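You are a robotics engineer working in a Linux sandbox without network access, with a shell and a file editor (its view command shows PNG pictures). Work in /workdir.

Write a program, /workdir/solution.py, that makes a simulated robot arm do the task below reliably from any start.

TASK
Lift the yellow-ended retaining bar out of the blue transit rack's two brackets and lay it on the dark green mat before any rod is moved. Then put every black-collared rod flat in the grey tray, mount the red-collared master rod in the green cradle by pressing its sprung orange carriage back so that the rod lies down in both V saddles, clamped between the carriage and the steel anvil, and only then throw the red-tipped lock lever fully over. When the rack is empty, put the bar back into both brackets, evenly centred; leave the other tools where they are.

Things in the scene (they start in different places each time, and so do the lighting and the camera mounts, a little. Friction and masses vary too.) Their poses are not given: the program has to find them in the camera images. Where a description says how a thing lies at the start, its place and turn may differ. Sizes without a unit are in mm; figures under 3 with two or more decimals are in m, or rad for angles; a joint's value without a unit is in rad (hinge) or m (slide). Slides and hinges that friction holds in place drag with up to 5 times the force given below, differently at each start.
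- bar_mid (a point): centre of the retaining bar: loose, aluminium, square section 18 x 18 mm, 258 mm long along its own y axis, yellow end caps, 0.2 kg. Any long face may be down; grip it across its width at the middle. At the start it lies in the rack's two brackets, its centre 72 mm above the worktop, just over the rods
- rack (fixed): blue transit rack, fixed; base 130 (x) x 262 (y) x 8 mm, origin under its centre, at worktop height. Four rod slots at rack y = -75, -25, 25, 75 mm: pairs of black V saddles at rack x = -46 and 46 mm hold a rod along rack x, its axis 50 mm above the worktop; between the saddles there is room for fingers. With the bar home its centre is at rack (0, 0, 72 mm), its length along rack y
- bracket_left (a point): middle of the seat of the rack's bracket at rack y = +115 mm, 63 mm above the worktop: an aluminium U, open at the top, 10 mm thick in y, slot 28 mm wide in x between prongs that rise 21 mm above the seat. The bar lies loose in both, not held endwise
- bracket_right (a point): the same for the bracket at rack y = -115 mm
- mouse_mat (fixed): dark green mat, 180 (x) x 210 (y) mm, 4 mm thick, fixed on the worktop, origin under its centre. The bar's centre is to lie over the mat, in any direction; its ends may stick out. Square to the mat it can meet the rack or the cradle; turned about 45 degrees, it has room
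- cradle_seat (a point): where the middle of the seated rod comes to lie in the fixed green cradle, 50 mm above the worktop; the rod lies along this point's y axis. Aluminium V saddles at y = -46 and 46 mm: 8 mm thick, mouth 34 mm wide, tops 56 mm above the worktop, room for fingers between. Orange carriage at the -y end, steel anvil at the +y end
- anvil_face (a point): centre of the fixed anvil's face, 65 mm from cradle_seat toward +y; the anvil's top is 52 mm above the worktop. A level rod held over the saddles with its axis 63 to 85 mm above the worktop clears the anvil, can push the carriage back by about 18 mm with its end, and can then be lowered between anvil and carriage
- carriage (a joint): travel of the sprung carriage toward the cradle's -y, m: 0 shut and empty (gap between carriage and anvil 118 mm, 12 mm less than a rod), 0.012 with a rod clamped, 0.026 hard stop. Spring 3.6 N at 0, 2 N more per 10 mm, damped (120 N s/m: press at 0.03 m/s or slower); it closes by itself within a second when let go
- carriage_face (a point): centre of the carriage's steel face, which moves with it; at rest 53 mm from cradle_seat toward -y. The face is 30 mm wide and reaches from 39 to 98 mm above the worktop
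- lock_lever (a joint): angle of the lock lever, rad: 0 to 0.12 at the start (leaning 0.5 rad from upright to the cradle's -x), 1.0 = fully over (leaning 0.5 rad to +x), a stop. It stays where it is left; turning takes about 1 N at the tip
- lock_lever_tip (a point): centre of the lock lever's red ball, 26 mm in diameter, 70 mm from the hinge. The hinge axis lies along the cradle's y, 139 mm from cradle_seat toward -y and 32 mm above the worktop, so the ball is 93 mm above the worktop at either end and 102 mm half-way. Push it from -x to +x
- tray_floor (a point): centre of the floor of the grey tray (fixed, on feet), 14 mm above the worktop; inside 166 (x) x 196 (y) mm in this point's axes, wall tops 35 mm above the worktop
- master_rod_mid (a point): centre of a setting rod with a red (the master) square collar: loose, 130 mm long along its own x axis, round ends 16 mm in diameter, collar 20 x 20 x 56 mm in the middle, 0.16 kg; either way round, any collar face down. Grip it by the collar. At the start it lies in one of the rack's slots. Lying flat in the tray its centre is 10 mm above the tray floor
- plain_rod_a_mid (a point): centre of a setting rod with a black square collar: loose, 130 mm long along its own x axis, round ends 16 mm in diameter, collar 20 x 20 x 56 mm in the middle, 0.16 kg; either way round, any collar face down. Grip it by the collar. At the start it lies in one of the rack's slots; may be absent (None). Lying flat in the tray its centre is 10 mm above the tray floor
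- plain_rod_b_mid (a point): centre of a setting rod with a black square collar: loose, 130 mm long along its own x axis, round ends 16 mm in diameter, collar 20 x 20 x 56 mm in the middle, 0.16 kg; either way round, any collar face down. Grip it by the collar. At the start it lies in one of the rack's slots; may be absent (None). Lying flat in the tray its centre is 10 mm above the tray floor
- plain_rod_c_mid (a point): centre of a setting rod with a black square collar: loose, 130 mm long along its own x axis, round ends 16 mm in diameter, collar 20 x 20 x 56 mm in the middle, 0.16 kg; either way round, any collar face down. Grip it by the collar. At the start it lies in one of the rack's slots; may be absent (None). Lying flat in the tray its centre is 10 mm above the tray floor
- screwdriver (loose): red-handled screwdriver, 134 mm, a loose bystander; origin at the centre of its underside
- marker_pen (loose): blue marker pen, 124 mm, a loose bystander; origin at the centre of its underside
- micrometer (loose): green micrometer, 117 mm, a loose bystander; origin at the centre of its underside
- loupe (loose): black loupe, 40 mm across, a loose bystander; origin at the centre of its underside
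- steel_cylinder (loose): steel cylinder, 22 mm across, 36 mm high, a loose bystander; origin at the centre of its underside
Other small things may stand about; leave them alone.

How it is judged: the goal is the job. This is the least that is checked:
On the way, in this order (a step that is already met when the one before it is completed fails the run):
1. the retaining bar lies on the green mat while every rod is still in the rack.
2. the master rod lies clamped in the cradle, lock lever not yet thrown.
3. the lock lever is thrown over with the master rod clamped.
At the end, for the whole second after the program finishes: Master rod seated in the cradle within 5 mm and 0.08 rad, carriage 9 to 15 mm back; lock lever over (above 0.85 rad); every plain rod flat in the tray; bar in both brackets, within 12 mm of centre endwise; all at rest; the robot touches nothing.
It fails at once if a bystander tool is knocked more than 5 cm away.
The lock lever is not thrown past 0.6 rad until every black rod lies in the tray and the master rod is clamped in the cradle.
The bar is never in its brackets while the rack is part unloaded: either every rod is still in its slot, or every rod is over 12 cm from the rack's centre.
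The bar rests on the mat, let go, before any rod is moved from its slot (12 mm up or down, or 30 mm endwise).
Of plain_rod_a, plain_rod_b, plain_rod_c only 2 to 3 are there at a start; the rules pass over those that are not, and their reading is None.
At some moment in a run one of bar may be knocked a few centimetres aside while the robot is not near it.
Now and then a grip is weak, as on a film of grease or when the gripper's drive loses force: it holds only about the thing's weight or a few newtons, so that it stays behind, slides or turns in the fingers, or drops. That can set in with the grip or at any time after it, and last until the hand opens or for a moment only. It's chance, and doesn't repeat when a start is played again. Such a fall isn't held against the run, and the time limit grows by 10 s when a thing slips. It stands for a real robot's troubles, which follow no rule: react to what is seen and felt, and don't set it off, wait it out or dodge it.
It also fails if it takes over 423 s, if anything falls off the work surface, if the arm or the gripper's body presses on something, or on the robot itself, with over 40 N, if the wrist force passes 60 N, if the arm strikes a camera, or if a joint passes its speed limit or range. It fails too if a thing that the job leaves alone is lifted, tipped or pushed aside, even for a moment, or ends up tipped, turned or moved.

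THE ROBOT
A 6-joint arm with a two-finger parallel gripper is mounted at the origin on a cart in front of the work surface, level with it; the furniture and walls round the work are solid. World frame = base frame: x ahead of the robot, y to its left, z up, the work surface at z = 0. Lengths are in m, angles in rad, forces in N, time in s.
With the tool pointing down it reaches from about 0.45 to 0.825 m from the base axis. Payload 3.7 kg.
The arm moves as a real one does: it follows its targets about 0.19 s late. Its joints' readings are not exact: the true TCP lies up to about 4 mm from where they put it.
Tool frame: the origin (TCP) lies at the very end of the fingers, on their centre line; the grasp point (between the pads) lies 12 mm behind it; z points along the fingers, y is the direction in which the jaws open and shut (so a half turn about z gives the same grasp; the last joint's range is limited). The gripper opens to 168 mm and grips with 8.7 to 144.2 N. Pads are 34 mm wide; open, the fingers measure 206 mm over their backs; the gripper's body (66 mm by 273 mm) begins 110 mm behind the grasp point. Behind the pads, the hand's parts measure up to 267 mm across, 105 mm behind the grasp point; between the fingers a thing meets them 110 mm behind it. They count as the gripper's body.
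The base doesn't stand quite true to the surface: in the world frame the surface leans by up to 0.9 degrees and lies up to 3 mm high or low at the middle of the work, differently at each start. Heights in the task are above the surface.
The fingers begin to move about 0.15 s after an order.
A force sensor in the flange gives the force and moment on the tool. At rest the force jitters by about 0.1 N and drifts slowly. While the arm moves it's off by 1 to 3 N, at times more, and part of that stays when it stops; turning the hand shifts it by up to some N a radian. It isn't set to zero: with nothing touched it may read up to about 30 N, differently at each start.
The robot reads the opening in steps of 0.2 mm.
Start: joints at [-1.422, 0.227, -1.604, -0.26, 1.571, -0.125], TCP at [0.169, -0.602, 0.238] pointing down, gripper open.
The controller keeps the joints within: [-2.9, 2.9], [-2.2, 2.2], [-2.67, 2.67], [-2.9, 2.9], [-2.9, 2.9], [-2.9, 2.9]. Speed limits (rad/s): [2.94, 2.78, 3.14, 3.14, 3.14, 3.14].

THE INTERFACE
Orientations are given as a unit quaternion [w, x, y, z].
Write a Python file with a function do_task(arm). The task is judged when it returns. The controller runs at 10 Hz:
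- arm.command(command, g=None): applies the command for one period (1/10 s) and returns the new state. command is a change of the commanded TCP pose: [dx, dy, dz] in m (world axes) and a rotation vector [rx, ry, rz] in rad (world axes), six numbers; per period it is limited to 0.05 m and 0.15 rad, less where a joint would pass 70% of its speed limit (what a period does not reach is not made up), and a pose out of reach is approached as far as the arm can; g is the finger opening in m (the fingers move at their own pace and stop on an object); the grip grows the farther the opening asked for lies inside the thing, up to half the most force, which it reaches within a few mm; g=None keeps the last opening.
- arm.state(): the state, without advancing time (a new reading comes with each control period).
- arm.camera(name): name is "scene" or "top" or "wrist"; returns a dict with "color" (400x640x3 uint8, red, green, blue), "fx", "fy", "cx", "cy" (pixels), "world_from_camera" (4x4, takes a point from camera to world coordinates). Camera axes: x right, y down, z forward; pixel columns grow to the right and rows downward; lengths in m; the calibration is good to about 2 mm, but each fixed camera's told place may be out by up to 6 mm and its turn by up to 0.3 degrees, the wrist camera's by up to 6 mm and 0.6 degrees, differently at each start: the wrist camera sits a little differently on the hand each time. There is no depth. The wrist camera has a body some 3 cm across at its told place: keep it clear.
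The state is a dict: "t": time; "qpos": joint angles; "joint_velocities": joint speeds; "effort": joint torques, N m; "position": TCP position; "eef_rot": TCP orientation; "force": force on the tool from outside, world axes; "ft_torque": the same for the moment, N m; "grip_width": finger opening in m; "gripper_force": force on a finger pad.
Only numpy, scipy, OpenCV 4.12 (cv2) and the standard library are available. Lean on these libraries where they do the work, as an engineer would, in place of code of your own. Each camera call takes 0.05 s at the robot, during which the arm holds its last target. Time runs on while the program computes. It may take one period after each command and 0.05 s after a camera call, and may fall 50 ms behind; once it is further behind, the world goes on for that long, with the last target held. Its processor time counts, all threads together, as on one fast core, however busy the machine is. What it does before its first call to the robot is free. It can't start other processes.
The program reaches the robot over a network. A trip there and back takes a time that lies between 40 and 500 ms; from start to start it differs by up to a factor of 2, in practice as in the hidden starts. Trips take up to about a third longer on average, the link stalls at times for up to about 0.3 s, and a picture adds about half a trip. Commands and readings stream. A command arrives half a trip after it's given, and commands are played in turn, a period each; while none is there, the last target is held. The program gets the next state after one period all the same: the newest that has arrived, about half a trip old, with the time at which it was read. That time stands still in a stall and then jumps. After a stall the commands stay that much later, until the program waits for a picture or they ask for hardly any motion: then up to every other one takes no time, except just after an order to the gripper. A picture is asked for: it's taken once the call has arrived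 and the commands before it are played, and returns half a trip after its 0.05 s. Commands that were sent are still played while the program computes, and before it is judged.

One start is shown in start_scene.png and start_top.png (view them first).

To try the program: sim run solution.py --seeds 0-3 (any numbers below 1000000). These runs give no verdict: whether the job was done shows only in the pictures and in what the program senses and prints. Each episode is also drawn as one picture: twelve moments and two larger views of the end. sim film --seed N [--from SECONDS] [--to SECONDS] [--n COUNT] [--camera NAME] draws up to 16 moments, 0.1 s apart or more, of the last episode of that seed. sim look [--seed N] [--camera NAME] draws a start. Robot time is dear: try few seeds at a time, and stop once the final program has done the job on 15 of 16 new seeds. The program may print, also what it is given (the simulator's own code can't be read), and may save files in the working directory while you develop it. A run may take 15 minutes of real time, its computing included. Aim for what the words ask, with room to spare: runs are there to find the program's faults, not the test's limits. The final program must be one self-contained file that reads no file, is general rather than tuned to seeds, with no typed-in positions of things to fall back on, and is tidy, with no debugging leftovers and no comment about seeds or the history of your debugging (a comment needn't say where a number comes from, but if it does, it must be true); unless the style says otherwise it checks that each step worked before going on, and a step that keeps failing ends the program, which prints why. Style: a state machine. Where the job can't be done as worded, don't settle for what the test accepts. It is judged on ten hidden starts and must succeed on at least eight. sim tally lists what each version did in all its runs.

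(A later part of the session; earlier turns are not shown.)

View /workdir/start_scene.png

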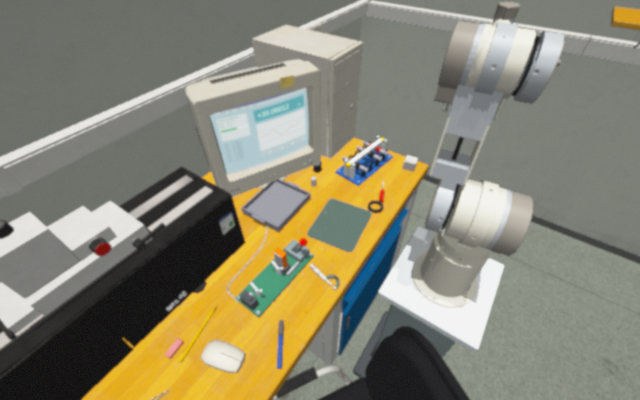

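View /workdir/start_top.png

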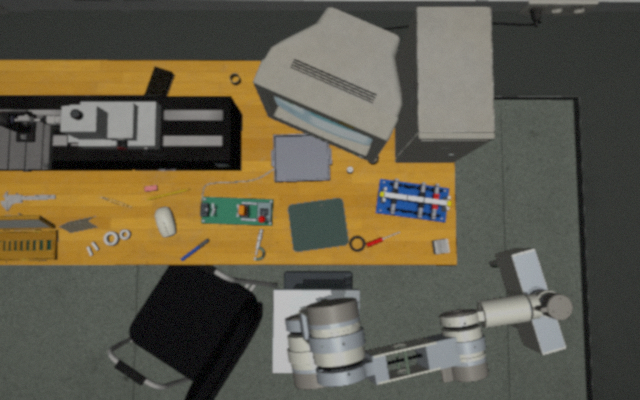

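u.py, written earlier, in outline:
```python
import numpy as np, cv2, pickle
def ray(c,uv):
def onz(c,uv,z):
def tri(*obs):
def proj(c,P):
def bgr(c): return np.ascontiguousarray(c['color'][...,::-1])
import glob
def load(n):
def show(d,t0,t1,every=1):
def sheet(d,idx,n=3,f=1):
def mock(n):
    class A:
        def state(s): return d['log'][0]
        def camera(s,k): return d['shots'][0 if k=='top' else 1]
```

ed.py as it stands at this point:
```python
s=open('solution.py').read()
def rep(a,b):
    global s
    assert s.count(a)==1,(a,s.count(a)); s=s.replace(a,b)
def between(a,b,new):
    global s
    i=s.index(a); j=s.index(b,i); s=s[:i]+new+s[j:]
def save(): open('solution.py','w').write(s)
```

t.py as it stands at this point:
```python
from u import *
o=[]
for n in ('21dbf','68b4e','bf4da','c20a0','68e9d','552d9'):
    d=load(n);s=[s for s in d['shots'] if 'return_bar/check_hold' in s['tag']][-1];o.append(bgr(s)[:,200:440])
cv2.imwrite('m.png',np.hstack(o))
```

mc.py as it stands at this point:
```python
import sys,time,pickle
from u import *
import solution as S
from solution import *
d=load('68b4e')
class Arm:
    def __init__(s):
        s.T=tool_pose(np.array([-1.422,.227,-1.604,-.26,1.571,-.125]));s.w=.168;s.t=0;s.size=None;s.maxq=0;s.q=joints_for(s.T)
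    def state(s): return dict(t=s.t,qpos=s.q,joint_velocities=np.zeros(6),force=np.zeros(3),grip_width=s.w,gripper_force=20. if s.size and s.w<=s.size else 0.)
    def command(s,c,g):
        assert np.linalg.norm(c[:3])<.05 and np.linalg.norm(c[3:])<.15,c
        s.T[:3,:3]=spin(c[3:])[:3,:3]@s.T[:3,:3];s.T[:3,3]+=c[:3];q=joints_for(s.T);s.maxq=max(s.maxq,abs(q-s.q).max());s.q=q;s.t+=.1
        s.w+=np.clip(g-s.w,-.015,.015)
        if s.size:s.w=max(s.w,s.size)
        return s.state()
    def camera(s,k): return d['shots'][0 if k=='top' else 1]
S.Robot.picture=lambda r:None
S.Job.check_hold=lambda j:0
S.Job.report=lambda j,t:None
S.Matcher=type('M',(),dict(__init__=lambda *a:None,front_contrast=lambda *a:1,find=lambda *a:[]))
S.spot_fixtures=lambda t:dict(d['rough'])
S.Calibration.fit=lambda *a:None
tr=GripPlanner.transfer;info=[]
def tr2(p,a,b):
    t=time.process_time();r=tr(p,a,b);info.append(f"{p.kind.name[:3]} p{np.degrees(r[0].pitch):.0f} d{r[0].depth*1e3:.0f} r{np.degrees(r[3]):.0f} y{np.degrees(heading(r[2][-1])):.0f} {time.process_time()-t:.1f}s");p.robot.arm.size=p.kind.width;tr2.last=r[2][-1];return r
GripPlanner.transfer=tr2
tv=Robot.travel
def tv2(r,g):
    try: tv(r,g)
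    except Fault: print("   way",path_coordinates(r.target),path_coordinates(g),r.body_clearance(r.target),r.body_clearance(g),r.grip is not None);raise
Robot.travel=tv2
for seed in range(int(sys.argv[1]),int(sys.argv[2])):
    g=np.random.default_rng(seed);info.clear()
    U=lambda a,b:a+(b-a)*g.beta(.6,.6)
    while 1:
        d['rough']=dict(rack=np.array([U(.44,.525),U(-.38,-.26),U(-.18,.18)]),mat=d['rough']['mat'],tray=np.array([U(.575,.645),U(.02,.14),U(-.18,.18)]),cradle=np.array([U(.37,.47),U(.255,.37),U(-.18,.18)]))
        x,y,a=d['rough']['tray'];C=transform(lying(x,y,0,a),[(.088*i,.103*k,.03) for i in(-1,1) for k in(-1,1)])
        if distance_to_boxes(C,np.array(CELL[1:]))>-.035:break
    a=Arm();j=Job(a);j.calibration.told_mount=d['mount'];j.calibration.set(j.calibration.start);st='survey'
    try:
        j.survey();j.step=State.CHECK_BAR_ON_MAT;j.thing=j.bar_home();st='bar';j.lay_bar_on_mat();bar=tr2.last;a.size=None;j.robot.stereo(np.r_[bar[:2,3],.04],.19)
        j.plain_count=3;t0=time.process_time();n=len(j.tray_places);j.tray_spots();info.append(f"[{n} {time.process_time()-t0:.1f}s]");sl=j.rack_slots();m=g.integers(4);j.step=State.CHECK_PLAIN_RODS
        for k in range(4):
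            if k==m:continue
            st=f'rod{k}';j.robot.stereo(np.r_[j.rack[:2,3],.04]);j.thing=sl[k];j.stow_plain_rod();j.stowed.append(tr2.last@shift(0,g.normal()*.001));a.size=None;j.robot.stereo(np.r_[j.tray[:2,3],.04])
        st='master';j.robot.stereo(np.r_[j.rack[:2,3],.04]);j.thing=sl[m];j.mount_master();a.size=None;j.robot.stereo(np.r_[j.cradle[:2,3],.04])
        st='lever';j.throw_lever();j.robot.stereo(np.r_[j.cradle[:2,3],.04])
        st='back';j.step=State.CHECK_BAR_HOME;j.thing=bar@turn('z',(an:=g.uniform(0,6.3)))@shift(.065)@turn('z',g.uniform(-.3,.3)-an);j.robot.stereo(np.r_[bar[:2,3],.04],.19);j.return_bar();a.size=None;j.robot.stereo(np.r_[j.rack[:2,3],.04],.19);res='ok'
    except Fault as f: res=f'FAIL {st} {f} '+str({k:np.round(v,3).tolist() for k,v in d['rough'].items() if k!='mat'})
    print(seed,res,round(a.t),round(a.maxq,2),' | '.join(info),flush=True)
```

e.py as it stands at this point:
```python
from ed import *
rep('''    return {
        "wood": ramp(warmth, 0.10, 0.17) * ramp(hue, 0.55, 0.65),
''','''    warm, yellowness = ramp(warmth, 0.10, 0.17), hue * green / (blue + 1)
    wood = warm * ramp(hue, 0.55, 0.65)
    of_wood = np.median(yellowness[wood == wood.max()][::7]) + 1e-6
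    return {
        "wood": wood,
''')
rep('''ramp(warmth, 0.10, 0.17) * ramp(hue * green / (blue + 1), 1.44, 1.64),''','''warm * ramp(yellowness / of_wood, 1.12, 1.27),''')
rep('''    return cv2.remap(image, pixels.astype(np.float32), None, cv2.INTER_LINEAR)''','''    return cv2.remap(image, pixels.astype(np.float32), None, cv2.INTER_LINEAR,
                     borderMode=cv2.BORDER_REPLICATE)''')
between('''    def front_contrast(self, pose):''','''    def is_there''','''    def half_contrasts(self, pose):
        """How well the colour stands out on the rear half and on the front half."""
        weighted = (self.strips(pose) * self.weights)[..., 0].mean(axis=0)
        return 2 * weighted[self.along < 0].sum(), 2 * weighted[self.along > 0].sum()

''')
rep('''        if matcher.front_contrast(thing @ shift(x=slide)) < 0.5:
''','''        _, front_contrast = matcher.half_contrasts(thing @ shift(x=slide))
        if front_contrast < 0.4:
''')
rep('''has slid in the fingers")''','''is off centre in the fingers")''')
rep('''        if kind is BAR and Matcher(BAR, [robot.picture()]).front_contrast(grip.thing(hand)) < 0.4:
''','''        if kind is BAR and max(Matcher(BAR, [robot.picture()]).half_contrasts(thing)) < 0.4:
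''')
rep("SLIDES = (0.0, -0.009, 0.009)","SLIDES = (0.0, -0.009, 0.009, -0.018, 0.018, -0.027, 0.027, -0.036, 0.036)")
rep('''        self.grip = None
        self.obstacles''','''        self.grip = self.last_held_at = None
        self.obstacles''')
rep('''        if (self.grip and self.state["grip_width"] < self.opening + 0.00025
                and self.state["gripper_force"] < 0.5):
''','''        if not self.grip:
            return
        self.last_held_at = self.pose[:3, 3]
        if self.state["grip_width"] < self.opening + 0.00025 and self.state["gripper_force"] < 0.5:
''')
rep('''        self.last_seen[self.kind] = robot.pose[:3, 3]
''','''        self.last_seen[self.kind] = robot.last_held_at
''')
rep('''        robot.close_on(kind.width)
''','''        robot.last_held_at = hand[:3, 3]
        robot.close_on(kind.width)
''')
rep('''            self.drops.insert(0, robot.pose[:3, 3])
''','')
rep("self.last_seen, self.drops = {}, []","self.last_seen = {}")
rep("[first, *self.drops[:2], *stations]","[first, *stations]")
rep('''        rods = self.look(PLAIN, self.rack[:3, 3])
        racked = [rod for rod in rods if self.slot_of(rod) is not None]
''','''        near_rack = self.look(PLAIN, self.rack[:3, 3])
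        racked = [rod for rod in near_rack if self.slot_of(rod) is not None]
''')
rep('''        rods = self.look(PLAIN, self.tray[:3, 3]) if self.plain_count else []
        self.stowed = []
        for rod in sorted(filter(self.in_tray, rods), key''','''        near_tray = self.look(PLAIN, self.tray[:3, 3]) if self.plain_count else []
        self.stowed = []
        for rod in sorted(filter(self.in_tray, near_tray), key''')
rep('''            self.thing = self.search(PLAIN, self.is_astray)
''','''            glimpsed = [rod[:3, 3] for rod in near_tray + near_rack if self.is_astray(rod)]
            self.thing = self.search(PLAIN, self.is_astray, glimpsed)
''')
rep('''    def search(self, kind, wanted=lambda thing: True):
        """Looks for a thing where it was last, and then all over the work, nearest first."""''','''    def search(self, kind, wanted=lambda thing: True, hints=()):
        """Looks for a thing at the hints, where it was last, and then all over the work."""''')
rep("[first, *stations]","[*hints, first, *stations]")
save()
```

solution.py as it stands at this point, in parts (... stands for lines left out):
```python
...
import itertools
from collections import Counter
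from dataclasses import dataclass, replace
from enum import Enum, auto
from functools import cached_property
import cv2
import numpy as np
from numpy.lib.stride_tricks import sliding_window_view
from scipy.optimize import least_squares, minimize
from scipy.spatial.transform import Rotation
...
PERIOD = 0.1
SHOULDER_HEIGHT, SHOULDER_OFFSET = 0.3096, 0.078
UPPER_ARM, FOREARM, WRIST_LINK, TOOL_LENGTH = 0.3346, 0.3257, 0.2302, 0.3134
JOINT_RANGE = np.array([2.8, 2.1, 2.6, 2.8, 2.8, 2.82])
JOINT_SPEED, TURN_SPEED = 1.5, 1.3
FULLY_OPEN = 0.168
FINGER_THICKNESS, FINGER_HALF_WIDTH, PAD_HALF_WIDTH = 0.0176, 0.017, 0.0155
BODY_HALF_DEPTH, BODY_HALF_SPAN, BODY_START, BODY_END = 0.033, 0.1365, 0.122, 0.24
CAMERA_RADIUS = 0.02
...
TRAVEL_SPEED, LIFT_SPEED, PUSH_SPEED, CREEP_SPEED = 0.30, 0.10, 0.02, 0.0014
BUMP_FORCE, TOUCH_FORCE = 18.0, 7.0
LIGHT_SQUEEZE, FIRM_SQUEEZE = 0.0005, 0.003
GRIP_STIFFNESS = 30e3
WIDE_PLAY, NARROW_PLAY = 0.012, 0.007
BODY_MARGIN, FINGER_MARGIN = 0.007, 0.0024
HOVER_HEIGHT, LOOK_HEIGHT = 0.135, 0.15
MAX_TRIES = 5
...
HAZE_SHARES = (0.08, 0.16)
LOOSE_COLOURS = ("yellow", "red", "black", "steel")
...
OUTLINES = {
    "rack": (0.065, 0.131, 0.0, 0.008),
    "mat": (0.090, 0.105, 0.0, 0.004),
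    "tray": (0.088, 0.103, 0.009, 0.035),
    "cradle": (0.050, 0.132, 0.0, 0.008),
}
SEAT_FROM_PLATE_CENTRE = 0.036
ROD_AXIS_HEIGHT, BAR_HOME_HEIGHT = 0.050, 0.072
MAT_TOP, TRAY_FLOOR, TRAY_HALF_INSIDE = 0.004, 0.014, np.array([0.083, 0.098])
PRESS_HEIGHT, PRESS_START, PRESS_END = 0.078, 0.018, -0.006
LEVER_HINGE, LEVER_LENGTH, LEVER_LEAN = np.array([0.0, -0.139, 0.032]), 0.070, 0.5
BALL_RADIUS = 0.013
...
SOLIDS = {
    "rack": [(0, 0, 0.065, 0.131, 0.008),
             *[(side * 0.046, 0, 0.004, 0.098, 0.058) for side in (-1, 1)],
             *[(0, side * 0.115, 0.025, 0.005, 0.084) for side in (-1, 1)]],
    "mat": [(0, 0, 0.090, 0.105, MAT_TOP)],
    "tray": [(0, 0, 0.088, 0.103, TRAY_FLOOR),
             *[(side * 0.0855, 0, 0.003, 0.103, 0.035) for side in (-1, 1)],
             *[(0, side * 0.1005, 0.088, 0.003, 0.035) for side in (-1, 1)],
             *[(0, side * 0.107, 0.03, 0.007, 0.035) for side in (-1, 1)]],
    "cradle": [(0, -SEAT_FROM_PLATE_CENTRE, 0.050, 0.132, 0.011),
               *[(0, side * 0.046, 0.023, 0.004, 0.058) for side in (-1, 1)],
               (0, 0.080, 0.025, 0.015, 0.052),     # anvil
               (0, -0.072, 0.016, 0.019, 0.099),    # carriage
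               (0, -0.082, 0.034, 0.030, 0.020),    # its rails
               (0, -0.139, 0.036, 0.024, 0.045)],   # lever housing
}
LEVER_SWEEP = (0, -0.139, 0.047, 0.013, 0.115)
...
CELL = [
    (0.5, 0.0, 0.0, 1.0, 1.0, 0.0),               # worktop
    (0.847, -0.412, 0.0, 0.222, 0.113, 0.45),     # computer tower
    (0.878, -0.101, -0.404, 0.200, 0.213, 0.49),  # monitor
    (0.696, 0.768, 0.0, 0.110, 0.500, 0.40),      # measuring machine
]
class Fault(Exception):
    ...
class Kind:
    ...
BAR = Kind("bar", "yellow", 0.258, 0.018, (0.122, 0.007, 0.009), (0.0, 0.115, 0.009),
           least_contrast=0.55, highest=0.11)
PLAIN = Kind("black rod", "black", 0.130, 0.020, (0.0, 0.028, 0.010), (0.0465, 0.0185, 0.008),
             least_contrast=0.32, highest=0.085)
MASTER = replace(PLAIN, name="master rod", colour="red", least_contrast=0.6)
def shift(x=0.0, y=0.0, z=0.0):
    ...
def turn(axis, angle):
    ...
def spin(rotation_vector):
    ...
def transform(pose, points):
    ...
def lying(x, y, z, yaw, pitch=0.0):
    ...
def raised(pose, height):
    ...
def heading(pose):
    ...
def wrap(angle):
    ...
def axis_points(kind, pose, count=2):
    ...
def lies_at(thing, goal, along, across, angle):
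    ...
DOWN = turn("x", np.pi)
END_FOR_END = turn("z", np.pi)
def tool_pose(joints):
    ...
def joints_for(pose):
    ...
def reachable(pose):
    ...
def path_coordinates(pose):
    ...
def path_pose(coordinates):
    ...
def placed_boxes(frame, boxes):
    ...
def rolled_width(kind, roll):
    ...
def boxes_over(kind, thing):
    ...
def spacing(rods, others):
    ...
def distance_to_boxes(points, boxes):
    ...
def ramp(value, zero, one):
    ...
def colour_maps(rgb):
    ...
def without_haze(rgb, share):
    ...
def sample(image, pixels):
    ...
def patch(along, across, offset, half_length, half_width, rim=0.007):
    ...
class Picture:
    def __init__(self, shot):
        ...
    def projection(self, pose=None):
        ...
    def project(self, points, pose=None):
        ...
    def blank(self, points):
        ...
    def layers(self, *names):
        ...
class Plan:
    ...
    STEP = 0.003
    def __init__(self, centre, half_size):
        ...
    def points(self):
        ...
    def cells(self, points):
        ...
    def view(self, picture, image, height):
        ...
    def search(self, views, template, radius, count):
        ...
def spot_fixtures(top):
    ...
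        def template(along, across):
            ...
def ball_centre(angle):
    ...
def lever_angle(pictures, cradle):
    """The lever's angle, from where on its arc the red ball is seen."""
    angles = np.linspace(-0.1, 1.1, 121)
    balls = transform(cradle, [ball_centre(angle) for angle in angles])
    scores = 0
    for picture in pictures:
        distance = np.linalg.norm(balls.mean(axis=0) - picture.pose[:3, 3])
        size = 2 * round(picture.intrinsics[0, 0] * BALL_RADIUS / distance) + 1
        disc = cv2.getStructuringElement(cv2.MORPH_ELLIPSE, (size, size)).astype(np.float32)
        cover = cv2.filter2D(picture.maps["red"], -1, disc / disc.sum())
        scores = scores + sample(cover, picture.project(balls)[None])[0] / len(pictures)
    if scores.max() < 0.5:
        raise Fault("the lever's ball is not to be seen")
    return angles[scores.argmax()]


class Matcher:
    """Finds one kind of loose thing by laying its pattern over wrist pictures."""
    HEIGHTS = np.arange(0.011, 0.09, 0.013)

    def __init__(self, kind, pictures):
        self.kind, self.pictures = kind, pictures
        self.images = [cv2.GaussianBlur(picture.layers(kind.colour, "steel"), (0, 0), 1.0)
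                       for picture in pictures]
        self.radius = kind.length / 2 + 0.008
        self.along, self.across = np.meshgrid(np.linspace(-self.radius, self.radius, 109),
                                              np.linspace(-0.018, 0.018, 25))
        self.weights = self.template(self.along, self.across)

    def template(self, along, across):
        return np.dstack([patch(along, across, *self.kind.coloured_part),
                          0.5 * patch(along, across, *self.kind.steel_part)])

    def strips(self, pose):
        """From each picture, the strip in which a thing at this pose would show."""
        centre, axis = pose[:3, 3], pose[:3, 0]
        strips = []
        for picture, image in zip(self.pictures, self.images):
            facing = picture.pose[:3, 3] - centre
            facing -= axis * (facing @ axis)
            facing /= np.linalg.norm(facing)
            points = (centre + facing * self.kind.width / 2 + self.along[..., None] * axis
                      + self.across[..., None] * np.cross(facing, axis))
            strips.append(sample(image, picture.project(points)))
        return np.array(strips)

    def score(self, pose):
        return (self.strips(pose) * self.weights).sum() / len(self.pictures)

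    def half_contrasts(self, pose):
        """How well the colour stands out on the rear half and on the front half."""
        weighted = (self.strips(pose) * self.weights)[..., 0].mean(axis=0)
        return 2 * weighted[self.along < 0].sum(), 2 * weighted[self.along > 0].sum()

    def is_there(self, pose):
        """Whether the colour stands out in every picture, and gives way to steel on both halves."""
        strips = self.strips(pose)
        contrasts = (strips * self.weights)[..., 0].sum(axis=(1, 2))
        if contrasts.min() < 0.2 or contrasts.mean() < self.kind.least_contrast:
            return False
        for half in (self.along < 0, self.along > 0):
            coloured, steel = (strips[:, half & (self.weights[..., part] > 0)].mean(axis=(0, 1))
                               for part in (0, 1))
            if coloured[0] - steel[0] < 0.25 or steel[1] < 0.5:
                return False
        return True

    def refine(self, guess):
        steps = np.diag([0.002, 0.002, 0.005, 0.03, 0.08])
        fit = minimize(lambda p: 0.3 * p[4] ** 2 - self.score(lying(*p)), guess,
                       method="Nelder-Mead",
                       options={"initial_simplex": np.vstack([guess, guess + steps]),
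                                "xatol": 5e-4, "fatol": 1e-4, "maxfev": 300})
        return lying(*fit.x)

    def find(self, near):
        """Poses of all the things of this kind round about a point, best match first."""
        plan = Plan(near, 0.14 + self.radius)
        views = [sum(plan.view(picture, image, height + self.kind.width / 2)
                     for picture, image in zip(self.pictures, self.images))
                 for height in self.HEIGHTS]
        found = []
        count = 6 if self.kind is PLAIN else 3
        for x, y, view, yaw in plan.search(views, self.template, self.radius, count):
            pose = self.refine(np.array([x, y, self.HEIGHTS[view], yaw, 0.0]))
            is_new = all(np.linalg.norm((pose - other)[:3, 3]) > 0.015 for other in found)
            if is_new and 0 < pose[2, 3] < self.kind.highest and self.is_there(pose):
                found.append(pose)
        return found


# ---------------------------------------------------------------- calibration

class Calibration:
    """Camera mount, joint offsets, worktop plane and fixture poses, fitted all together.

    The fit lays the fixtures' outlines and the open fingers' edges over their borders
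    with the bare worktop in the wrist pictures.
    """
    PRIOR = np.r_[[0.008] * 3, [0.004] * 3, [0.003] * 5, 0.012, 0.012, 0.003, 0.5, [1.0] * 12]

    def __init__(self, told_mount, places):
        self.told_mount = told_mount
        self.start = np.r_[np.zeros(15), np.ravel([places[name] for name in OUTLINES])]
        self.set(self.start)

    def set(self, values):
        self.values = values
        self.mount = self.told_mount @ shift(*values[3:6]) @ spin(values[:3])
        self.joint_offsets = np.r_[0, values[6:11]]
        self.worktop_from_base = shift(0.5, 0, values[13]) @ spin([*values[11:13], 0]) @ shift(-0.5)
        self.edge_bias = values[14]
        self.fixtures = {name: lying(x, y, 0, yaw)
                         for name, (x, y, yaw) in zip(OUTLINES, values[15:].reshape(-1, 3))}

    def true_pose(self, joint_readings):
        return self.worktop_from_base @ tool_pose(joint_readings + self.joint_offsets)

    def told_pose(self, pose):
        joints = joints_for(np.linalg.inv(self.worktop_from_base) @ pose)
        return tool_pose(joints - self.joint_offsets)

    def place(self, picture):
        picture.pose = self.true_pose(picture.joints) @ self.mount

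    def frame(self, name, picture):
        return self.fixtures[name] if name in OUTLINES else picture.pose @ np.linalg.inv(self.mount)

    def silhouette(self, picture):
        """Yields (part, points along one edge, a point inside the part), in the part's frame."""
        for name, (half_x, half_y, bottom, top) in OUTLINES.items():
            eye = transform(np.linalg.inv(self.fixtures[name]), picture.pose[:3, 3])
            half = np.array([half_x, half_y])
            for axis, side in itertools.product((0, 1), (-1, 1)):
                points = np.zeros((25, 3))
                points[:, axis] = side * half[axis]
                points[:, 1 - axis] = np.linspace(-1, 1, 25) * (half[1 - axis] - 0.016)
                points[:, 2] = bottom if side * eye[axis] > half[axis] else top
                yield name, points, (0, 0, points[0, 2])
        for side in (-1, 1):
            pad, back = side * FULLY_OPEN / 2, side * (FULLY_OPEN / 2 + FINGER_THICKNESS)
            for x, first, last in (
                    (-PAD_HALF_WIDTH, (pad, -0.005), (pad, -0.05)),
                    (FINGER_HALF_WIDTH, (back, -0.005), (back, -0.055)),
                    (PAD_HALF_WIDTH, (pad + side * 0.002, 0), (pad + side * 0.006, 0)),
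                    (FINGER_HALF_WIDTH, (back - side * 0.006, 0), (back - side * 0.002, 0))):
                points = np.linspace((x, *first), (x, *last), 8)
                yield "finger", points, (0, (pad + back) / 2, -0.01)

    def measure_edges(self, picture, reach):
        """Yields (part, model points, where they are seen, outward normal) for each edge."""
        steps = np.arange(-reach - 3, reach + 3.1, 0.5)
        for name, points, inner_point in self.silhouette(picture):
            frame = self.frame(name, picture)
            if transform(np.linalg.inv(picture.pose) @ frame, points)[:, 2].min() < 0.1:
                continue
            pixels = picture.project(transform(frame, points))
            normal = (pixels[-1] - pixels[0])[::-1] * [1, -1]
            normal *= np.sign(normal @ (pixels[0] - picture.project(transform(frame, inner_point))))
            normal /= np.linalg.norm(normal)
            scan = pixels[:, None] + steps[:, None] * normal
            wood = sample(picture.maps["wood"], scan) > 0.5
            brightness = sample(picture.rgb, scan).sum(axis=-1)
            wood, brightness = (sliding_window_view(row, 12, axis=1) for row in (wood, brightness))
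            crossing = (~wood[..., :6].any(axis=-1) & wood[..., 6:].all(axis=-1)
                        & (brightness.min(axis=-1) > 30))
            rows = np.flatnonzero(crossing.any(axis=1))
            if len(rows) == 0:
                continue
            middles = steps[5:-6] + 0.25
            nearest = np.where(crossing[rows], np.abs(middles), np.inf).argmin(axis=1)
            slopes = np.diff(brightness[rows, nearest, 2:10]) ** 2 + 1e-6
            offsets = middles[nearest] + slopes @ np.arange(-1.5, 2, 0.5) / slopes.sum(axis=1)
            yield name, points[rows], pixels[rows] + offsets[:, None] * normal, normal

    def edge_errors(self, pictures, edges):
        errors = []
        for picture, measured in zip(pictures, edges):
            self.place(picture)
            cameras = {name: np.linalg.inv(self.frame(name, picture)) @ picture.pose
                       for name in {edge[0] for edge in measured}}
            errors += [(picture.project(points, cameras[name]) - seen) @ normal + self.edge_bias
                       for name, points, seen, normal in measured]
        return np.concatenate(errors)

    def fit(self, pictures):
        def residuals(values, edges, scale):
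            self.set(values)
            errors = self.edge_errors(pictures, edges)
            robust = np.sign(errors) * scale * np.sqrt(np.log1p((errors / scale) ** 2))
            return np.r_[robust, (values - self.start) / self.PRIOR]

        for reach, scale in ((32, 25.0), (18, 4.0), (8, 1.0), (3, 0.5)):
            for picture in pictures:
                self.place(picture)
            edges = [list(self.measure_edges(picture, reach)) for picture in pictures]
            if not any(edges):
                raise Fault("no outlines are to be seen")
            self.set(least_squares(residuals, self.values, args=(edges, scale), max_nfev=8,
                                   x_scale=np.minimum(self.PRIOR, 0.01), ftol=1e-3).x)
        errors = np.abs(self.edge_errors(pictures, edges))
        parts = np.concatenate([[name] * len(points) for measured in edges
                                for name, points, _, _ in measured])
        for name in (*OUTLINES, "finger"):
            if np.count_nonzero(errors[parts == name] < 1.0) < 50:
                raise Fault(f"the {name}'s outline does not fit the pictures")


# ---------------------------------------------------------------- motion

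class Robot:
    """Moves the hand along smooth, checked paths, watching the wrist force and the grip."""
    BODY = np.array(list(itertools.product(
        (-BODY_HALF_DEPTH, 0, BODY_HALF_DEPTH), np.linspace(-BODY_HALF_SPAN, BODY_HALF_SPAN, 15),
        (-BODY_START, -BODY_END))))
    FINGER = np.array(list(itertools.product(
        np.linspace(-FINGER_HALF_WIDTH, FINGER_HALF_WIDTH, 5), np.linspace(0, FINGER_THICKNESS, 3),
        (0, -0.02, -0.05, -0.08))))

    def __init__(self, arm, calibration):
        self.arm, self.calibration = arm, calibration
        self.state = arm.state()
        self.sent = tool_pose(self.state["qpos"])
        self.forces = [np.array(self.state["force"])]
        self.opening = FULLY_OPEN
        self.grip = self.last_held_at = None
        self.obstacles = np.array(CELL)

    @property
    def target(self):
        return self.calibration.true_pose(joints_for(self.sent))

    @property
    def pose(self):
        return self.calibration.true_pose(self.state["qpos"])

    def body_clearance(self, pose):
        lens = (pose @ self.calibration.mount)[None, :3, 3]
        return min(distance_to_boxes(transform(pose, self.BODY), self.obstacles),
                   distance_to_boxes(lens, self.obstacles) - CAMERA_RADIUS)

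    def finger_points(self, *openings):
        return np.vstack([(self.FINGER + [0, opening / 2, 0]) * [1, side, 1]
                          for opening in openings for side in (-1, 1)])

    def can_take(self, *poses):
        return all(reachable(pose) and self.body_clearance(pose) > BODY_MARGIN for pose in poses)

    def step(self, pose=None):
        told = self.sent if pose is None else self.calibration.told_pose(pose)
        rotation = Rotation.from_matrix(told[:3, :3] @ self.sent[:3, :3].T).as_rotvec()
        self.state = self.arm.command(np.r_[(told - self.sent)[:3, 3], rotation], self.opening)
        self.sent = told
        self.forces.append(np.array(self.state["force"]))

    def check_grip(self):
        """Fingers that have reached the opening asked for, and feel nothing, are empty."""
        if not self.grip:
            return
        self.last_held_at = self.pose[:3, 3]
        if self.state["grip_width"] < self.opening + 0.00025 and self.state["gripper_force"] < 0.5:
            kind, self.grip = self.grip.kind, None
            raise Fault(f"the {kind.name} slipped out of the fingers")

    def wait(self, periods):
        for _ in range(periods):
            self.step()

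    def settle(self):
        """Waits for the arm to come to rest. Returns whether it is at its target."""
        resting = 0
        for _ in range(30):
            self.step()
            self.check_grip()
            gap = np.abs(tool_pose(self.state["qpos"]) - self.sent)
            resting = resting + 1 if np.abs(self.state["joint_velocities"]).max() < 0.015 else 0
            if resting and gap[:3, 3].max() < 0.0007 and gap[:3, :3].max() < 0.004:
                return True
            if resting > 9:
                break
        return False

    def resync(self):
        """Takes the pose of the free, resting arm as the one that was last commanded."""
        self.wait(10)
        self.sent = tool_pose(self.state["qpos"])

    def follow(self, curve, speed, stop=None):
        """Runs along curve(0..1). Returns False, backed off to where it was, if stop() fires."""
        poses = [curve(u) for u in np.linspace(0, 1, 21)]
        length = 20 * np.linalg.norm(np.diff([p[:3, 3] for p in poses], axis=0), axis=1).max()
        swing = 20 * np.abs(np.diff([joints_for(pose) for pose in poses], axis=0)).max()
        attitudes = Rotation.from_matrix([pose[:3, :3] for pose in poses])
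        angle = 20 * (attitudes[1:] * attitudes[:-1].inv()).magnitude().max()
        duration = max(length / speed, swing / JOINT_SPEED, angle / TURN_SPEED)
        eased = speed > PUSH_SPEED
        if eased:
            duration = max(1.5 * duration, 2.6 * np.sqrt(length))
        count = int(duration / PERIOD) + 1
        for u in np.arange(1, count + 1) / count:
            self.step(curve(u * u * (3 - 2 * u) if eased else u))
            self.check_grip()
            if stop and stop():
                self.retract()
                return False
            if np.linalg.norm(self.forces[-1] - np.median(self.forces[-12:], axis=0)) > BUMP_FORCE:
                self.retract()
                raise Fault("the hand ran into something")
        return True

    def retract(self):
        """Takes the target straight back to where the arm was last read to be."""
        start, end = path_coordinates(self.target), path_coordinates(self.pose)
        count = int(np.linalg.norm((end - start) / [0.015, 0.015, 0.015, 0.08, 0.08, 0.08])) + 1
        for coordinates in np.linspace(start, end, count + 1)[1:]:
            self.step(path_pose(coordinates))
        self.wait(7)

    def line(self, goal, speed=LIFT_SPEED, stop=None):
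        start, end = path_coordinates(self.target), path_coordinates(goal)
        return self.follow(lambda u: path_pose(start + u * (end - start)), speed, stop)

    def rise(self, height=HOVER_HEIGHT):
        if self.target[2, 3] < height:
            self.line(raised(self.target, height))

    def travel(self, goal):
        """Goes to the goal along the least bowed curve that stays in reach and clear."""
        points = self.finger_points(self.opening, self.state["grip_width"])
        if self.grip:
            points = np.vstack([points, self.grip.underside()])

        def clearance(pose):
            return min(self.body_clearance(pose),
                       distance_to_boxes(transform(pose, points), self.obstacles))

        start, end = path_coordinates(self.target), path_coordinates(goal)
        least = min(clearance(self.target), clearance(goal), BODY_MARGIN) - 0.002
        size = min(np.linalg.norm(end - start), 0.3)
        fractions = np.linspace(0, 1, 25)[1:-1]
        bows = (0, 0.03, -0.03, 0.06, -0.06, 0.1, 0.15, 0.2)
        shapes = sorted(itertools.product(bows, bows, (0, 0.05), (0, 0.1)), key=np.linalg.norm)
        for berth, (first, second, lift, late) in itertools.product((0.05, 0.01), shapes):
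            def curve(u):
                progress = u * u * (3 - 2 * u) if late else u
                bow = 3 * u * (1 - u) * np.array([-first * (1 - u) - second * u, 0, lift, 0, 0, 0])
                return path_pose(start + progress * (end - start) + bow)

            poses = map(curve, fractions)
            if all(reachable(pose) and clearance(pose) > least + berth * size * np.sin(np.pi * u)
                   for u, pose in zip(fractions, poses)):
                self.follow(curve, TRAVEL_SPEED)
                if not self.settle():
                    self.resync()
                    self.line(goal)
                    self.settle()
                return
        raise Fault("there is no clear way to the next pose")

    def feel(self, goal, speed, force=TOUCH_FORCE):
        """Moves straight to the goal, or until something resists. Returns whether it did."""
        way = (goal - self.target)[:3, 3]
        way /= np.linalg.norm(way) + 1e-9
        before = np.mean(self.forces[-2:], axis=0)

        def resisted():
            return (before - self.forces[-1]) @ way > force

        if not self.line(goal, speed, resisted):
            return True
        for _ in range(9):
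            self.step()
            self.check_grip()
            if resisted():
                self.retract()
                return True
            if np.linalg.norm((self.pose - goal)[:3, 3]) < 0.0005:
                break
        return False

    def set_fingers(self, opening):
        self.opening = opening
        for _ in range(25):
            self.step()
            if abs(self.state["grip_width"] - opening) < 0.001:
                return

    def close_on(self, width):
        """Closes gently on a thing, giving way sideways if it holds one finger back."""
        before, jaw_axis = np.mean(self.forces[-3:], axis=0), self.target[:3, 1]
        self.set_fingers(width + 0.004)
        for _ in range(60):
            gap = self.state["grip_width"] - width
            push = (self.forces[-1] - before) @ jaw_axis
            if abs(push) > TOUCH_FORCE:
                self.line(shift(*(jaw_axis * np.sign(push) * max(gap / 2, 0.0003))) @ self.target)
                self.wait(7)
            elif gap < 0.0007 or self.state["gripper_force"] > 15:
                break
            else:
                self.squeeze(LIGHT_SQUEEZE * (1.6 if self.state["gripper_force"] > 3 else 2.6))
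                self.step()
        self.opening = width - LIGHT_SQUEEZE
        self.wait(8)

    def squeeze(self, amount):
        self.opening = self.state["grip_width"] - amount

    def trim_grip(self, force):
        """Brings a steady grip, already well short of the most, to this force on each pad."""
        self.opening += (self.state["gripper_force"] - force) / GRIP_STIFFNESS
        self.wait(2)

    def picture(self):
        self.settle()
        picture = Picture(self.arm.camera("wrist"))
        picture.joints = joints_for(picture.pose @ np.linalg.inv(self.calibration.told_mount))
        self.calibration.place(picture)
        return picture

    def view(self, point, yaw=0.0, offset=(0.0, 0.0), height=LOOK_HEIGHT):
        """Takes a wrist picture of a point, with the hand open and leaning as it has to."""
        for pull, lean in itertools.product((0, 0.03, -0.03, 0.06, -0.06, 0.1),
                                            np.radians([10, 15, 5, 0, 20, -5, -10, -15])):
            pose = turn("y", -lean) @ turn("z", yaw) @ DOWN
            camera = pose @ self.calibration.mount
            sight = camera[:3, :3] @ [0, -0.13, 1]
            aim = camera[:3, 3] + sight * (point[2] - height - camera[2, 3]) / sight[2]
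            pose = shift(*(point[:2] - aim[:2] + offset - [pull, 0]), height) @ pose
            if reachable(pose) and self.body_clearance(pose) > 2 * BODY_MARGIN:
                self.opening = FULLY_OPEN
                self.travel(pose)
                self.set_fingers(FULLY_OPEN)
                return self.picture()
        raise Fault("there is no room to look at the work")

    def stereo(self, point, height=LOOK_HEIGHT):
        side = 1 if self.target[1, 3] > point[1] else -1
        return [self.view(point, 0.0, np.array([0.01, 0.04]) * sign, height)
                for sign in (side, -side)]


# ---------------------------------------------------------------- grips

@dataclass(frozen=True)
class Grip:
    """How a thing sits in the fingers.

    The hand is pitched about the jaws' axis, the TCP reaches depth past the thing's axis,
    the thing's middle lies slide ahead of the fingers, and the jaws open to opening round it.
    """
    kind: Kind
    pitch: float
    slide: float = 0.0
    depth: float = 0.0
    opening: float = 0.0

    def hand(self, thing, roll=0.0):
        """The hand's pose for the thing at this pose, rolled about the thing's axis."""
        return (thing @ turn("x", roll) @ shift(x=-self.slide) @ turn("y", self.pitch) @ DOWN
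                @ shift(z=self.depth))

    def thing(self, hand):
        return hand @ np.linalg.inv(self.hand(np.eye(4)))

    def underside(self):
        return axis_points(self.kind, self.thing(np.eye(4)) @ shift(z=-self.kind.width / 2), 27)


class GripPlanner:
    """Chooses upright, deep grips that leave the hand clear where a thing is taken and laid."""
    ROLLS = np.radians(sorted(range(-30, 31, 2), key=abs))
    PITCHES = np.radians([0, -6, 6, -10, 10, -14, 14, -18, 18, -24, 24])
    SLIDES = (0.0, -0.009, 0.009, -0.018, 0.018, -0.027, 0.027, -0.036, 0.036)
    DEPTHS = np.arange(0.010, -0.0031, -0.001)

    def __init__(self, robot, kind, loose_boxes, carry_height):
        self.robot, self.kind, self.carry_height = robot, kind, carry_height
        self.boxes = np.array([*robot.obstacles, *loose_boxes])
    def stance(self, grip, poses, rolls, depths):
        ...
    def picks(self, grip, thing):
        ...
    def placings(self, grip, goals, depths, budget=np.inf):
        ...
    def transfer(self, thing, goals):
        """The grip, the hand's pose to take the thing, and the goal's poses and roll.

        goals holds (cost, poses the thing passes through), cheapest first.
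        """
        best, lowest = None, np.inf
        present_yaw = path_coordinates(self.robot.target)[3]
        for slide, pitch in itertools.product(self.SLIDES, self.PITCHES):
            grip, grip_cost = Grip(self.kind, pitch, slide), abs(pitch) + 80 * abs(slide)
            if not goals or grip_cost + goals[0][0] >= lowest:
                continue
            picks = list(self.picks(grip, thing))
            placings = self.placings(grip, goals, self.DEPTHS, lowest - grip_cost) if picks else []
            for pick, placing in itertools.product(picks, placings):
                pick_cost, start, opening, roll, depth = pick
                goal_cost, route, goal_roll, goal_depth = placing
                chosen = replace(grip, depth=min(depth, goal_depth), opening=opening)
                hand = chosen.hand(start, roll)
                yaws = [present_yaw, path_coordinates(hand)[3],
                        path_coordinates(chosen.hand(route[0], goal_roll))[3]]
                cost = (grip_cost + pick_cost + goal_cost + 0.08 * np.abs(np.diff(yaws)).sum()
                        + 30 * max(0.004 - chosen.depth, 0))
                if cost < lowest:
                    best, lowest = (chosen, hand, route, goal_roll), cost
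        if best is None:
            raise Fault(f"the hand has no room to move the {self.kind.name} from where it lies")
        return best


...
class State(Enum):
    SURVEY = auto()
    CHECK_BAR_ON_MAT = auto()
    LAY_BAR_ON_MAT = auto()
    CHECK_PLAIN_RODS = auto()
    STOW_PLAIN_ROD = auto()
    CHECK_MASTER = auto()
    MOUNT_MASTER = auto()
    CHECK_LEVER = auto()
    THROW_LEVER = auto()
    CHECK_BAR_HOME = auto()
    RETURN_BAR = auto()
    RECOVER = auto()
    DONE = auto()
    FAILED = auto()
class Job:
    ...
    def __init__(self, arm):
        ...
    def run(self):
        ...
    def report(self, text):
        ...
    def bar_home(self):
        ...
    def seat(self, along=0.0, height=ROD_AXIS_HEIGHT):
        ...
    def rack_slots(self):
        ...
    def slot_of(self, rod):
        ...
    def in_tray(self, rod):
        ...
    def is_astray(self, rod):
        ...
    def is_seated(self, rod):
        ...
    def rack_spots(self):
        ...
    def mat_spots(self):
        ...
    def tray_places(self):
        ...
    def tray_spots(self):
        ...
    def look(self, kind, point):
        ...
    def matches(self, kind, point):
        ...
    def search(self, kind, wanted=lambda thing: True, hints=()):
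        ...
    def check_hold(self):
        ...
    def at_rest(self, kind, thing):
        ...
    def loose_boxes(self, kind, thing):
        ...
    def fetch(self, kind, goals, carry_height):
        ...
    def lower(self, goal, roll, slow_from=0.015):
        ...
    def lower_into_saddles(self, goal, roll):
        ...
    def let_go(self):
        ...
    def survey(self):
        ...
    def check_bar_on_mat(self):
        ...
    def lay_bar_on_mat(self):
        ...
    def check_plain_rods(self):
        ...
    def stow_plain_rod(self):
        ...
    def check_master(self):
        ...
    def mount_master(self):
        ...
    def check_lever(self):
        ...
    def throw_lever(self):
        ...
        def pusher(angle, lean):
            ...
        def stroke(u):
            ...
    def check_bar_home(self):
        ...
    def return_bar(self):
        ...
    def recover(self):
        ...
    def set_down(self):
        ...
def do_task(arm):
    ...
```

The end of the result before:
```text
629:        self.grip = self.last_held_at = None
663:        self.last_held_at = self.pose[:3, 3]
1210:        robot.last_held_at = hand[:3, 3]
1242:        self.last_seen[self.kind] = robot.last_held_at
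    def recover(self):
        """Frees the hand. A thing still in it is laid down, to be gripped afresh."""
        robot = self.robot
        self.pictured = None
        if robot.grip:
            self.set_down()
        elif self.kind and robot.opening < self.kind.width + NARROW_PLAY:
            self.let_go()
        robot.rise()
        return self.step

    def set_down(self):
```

```bash
cd /workdir; cat > t.py <<'E'
from u import *
import solution as S,time
d,j,pic=mock('406cb');j.plain_count=3;j.step=S.State.CHECK_PLAIN_RODS;j.pictures=[pic(16),pic(17)]
for x in (-.0736,-.05):
    T=j.at_rest(S.PLAIN,j.tray@S.lying(x,-.1205,.0107,-.04));t=time.process_time()
    try: r=S.GripPlanner(j.robot,S.PLAIN,j.loose_boxes(S.PLAIN,T),.112).transfer(T,j.tray_spots());print(r[0])
    except S.Fault as f: print(f)
    print(time.process_time()-t)
for n in ('21dbf','68b4e','bf4da','c20a0','68e9d','552d9'):
    d,j,pic=mock(n)
    for i,s in enumerate(d['shots']):
        if 'return_bar/check_hold' in s['tag'] or 'mount_master/check' in s['tag']:
            k=S.BAR if 'bar' in s['tag'] else S.MASTER
            p=pic(i);hand=j.calibration.true_pose(p.joints);m=S.Matcher(k,[p])
            pt=np.arcsin(np.clip((np.linalg.inv(hand)[:3,:3]@[0,0,1])[0],-1,1))
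            T=min((S.Grip(k,q,0,.005 if k is S.BAR else .01).thing(hand) for q in (pt,-pt)),key=lambda T:abs(T[2,0]))
            sl=max(np.arange(-.025,.0251,.0005),key=lambda x:m.score(T@S.shift(x)));print(n,k.name,round(sl*1e3,1),np.round(m.half_contrasts(T@S.shift(sl)),2))
d,j,pic=mock('39150');T=S.Matcher(S.BAR,[pic(46),pic(47)]).find(j.mat[:3,3])[0];print(S.Matcher(S.BAR,[pic(48)]).half_contrasts(T))
E
export OMP_NUM_THREADS=1; python t.py & sed -i 's/front_contrast=lambda \*a:1/half_contrasts=lambda *a:(1,1)/' mc.py; python mc.py 0 20 | cut -c1-190 > o_mc.txt &
(for n in 21dbf 68b4e bf4da 42de6; do python reg.py $n "[]"; done > o_1.txt) & (for n in c20a0 68e9d 552d9 406cb 39150; do python reg.py $n "[]"; done > o_2.txt); wait; grep -c ok o_mc.txt; grep FAIL o_mc.txt; cat o_1.txt o_2.txt | grep "'bar'"
```

```text
Grip(kind=Kind(name='black rod', colour='black', length=0.13, width=0.02, coloured_part=(0.0, 0.028, 0.01), steel_part=(0.0465, 0.0185, 0.008), least_contrast=0.32, highest=0.085), pitch=np.float64(0.0), slide=0.036, depth=np.float64(0.002000000000000007), opening=0.032)
2.8551150479999996
the hand has no room to move the black rod from where it lies
2.6846183319999994
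21dbf master rod 3.0 [0.86 0.87]
21dbf master rod 3.5 [0.86 0.87]
21dbf bar -0.5 [0.   0.97]
68b4e master rod 0.5 [0.87 0.86]
68b4e master rod 1.0 [0.86 0.87]
68b4e bar -0.5 [0.   0.97]
bf4da master rod -0.5 [0.88 0.86]
bf4da master rod 1.5 [0.87 0.86]
bf4da bar -0.5 [0.   0.98]
c20a0 master rod 0.5 [0.87 0.86]
c20a0 master rod -5.0 [0.87 0.86]
c20a0 master rod -5.0 [0.87 0.86]
c20a0 bar -1.5 [0.   0.99]
68e9d master rod 4.0 [0.85 0.87]
68e9d master rod 4.5 [0.86 0.87]
68e9d bar -1.0 [0.   0.84]
552d9 master rod 0.0 [0.88 0.86]
552d9 master rod 0.5 [0.87 0.86]
552d9 bar -1.0 [0.   0.98]
(np.float64(0.9462431329407688), np.float64(0.8134201239147842))
17
9 FAIL back the hand has no room to move the bar from where it lies {'rack': [0.513, -0.379, 0.168], 'tray': [0.575, 0.045, -0.115], 'cradle': [0.385, 0.324, 0.173]} 148 0.13 bar p0 d2 r0 y-
10 FAIL back the hand has no room to move the bar from where it lies {'rack': [0.52, -0.272, 0.114], 'tray': [0.579, 0.025, -0.145], 'cradle': [0.439, 0.28, -0.096]} 143 0.14 bar p0 d1 r0 y-
12 FAIL back the hand has no room to move the bar from where it lies {'rack': [0.484, -0.3, 0.162], 'tray': [0.575, 0.042, -0.013], 'cradle': [0.433, 0.256, 0.086]} 144 0.14 bar p0 d6 r0 y-6
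21dbf (7, 'bar') ['rack(-0.5,-1.6,71.0) y-90 p0 1.36']
21dbf (10, 'bar') ['mat(39.8,-65.7,12.3) y74 p0 1.39']
21dbf (28, 'bar') ['mat(39.7,-65.3,12.0) y74 p-1 1.39']
21dbf (32, 'bar') ['rack(0.4,1.1,71.3) y-90 p-1 1.36']
68b4e (7, 'bar') ['rack(-1.1,35.4,69.8) y90 p-0 1.41']
68b4e (9, 'bar') ['mat(26.7,-4.7,12.1) y-67 p0 1.33']
68b4e (29, 'bar') ['mat(26.8,-4.8,11.8) y-67 p0 1.34']
68b4e (32, 'bar') ['rack(0.4,-1.1,70.9) y90 p0 1.37']
bf4da (7, 'bar') ['rack(-0.4,2.0,71.1) y-90 p-0 1.33']
bf4da (10, 'bar') ['mat(66.6,51.7,12.5) y-58 p1 1.35']
bf4da (30, 'bar') ['mat(66.5,51.4,11.8) y-58 p1 1.35']
bf4da (34, 'bar') ['rack(0.3,-1.2,71.2) y-90 p1 1.35']
42de6 (7, 'bar') ['rack(4.7,-33.1,69.8) y-91 p1 1.39']
42de6 (10, 'bar') ['mat(26.9,-2.8,12.4) y62 p0 1.19']
42de6 (32, 'bar') ['mat(26.9,-2.9,11.9) y62 p0 1.19']
c20a0 (7, 'bar') ['rack(-0.0,-0.3,70.8) y-90 p0 1.31']
c20a0 (10, 'bar') ['mat(-11.2,-13.4,11.7) y-94 p-0 1.17']
c20a0 (29, 'bar') ['mat(-11.1,-13.4,11.7) y-94 p-0 1.17']
c20a0 (33, 'bar') ['rack(1.0,-2.4,71.0) y-90 p-0 1.36']
68e9d (7, 'bar') ['rack(-0.4,3.2,71.3) y90 p1 1.28']
68e9d (10, 'bar') ['mat(-37.3,-89.0,11.6) y-84 p-0 1.32']
68e9d (32, 'bar') ['mat(-36.9,-88.6,11.7) y-84 p0 1.36']
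68e9d (36, 'bar') ['rack(0.5,-2.4,71.4) y90 p-0 1.34']
552d9 (7, 'bar') ['rack(-0.0,3.9,71.0) y-90 p-0 1.35']
552d9 (10, 'bar') ['mat(28.6,-3.8,11.9) y-78 p-0 1.38']
552d9 (28, 'bar') ['mat(28.6,-3.8,11.9) y-78 p0 1.38']
552d9 (32, 'bar') ['rack(0.4,-1.2,71.0) y-90 p1 1.37']
406cb (7, 'bar') ['rack(-0.2,-0.4,71.4) y-90 p1 1.32']
406cb (10, 'bar') ['mat(-22.9,13.3,12.7) y60 p-0 1.22']
39150 (7, 'bar') ['rack(0.2,1.2,71.1) y-90 p1 1.36']
39150 (12, 'bar') ['mat(-38.3,52.0,14.5) y-56 p1 1.04']
```

```bash
cd /workdir; cat > e.py <<'E'
from ed import *
rep("SLIDES = (0.0, -0.009, 0.009, -0.018, 0.018, -0.027, 0.027, -0.036, 0.036)","SLIDES = (0.0, *np.outer((0.009, 0.018, 0.027, 0.036, 0.055, 0.078), (-1, 1)).flat)")
rep('''        for slide, pitch in itertools.product(self.SLIDES, self.PITCHES):
''','''        slides = [slide for slide in self.SLIDES if abs(slide) < 0.31 * self.kind.length]
        for slide, pitch in itertools.product(slides, self.PITCHES):
''')
rep('''    """Chooses upright, deep grips that leave the hand clear where a thing is taken and laid."""''','''    """Chooses upright, deep grips that leave the hand clear where a thing is taken and laid.

    A grip away from the middle is the last resort, for a thing that has come to lie by a wall.
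    """''')
save()
E
python e.py; export OMP_NUM_THREADS=1; for a in 0 20 40; do python mc.py $a $((a+20)) | cut -c1-250 > o_mc$a.txt & done; wait; cat o_mc?.txt o_mc??.txt | grep -c ok;  cat o_mc?.txt o_mc??.txt | grep FAIL | cut -c1-200; grep "^9 \|^10 \|^12 " o_mc0.txt
```

```text
59
9 FAIL back the hand has no room to move the bar from where it lies {'rack': [0.513, -0.379, 0.168], 'tray': [0.575, 0.045, -0.115], 'cradle': [0.385, 0.324, 0.173]} 148 0.13 bar p0 d2 r0 y-60 0.3s | 
9 FAIL back the hand has no room to move the bar from where it lies {'rack': [0.513, -0.379, 0.168], 'tray': [0.575, 0.045, -0.115], 'cradle': [0.385, 0.324, 0.173]} 148 0.13 bar p0 d2 r0 y-60 0.3s | [317 0.2s] | bla p0 d7 r0 y-7 0.1s | bla p-6 d5 r0
10 ok 161 0.14 bar p0 d1 r0 y-60 0.4s | [275 0.2s] | bla p-6 d5 r0 y-8 0.1s | bla p0 d7 r0 y-8 0.0s | bla p-10 d4 r0 y-8 0.2s | mas p-10 d10 r-2 y85 0.1s | bar p-24 d-2 r8 y-83 1.2s
12 ok 161 0.14 bar p0 d6 r0 y-60 0.2s | [306 0.2s] | bla p0 d7 r0 y-1 0.1s | bla p0 d7 r0 y-1 0.0s | bla p0 d7 r0 y-1 0.0s | mas p0 d10 r0 y95 0.1s | bar p0 d6 r0 y-81 1.1s
```

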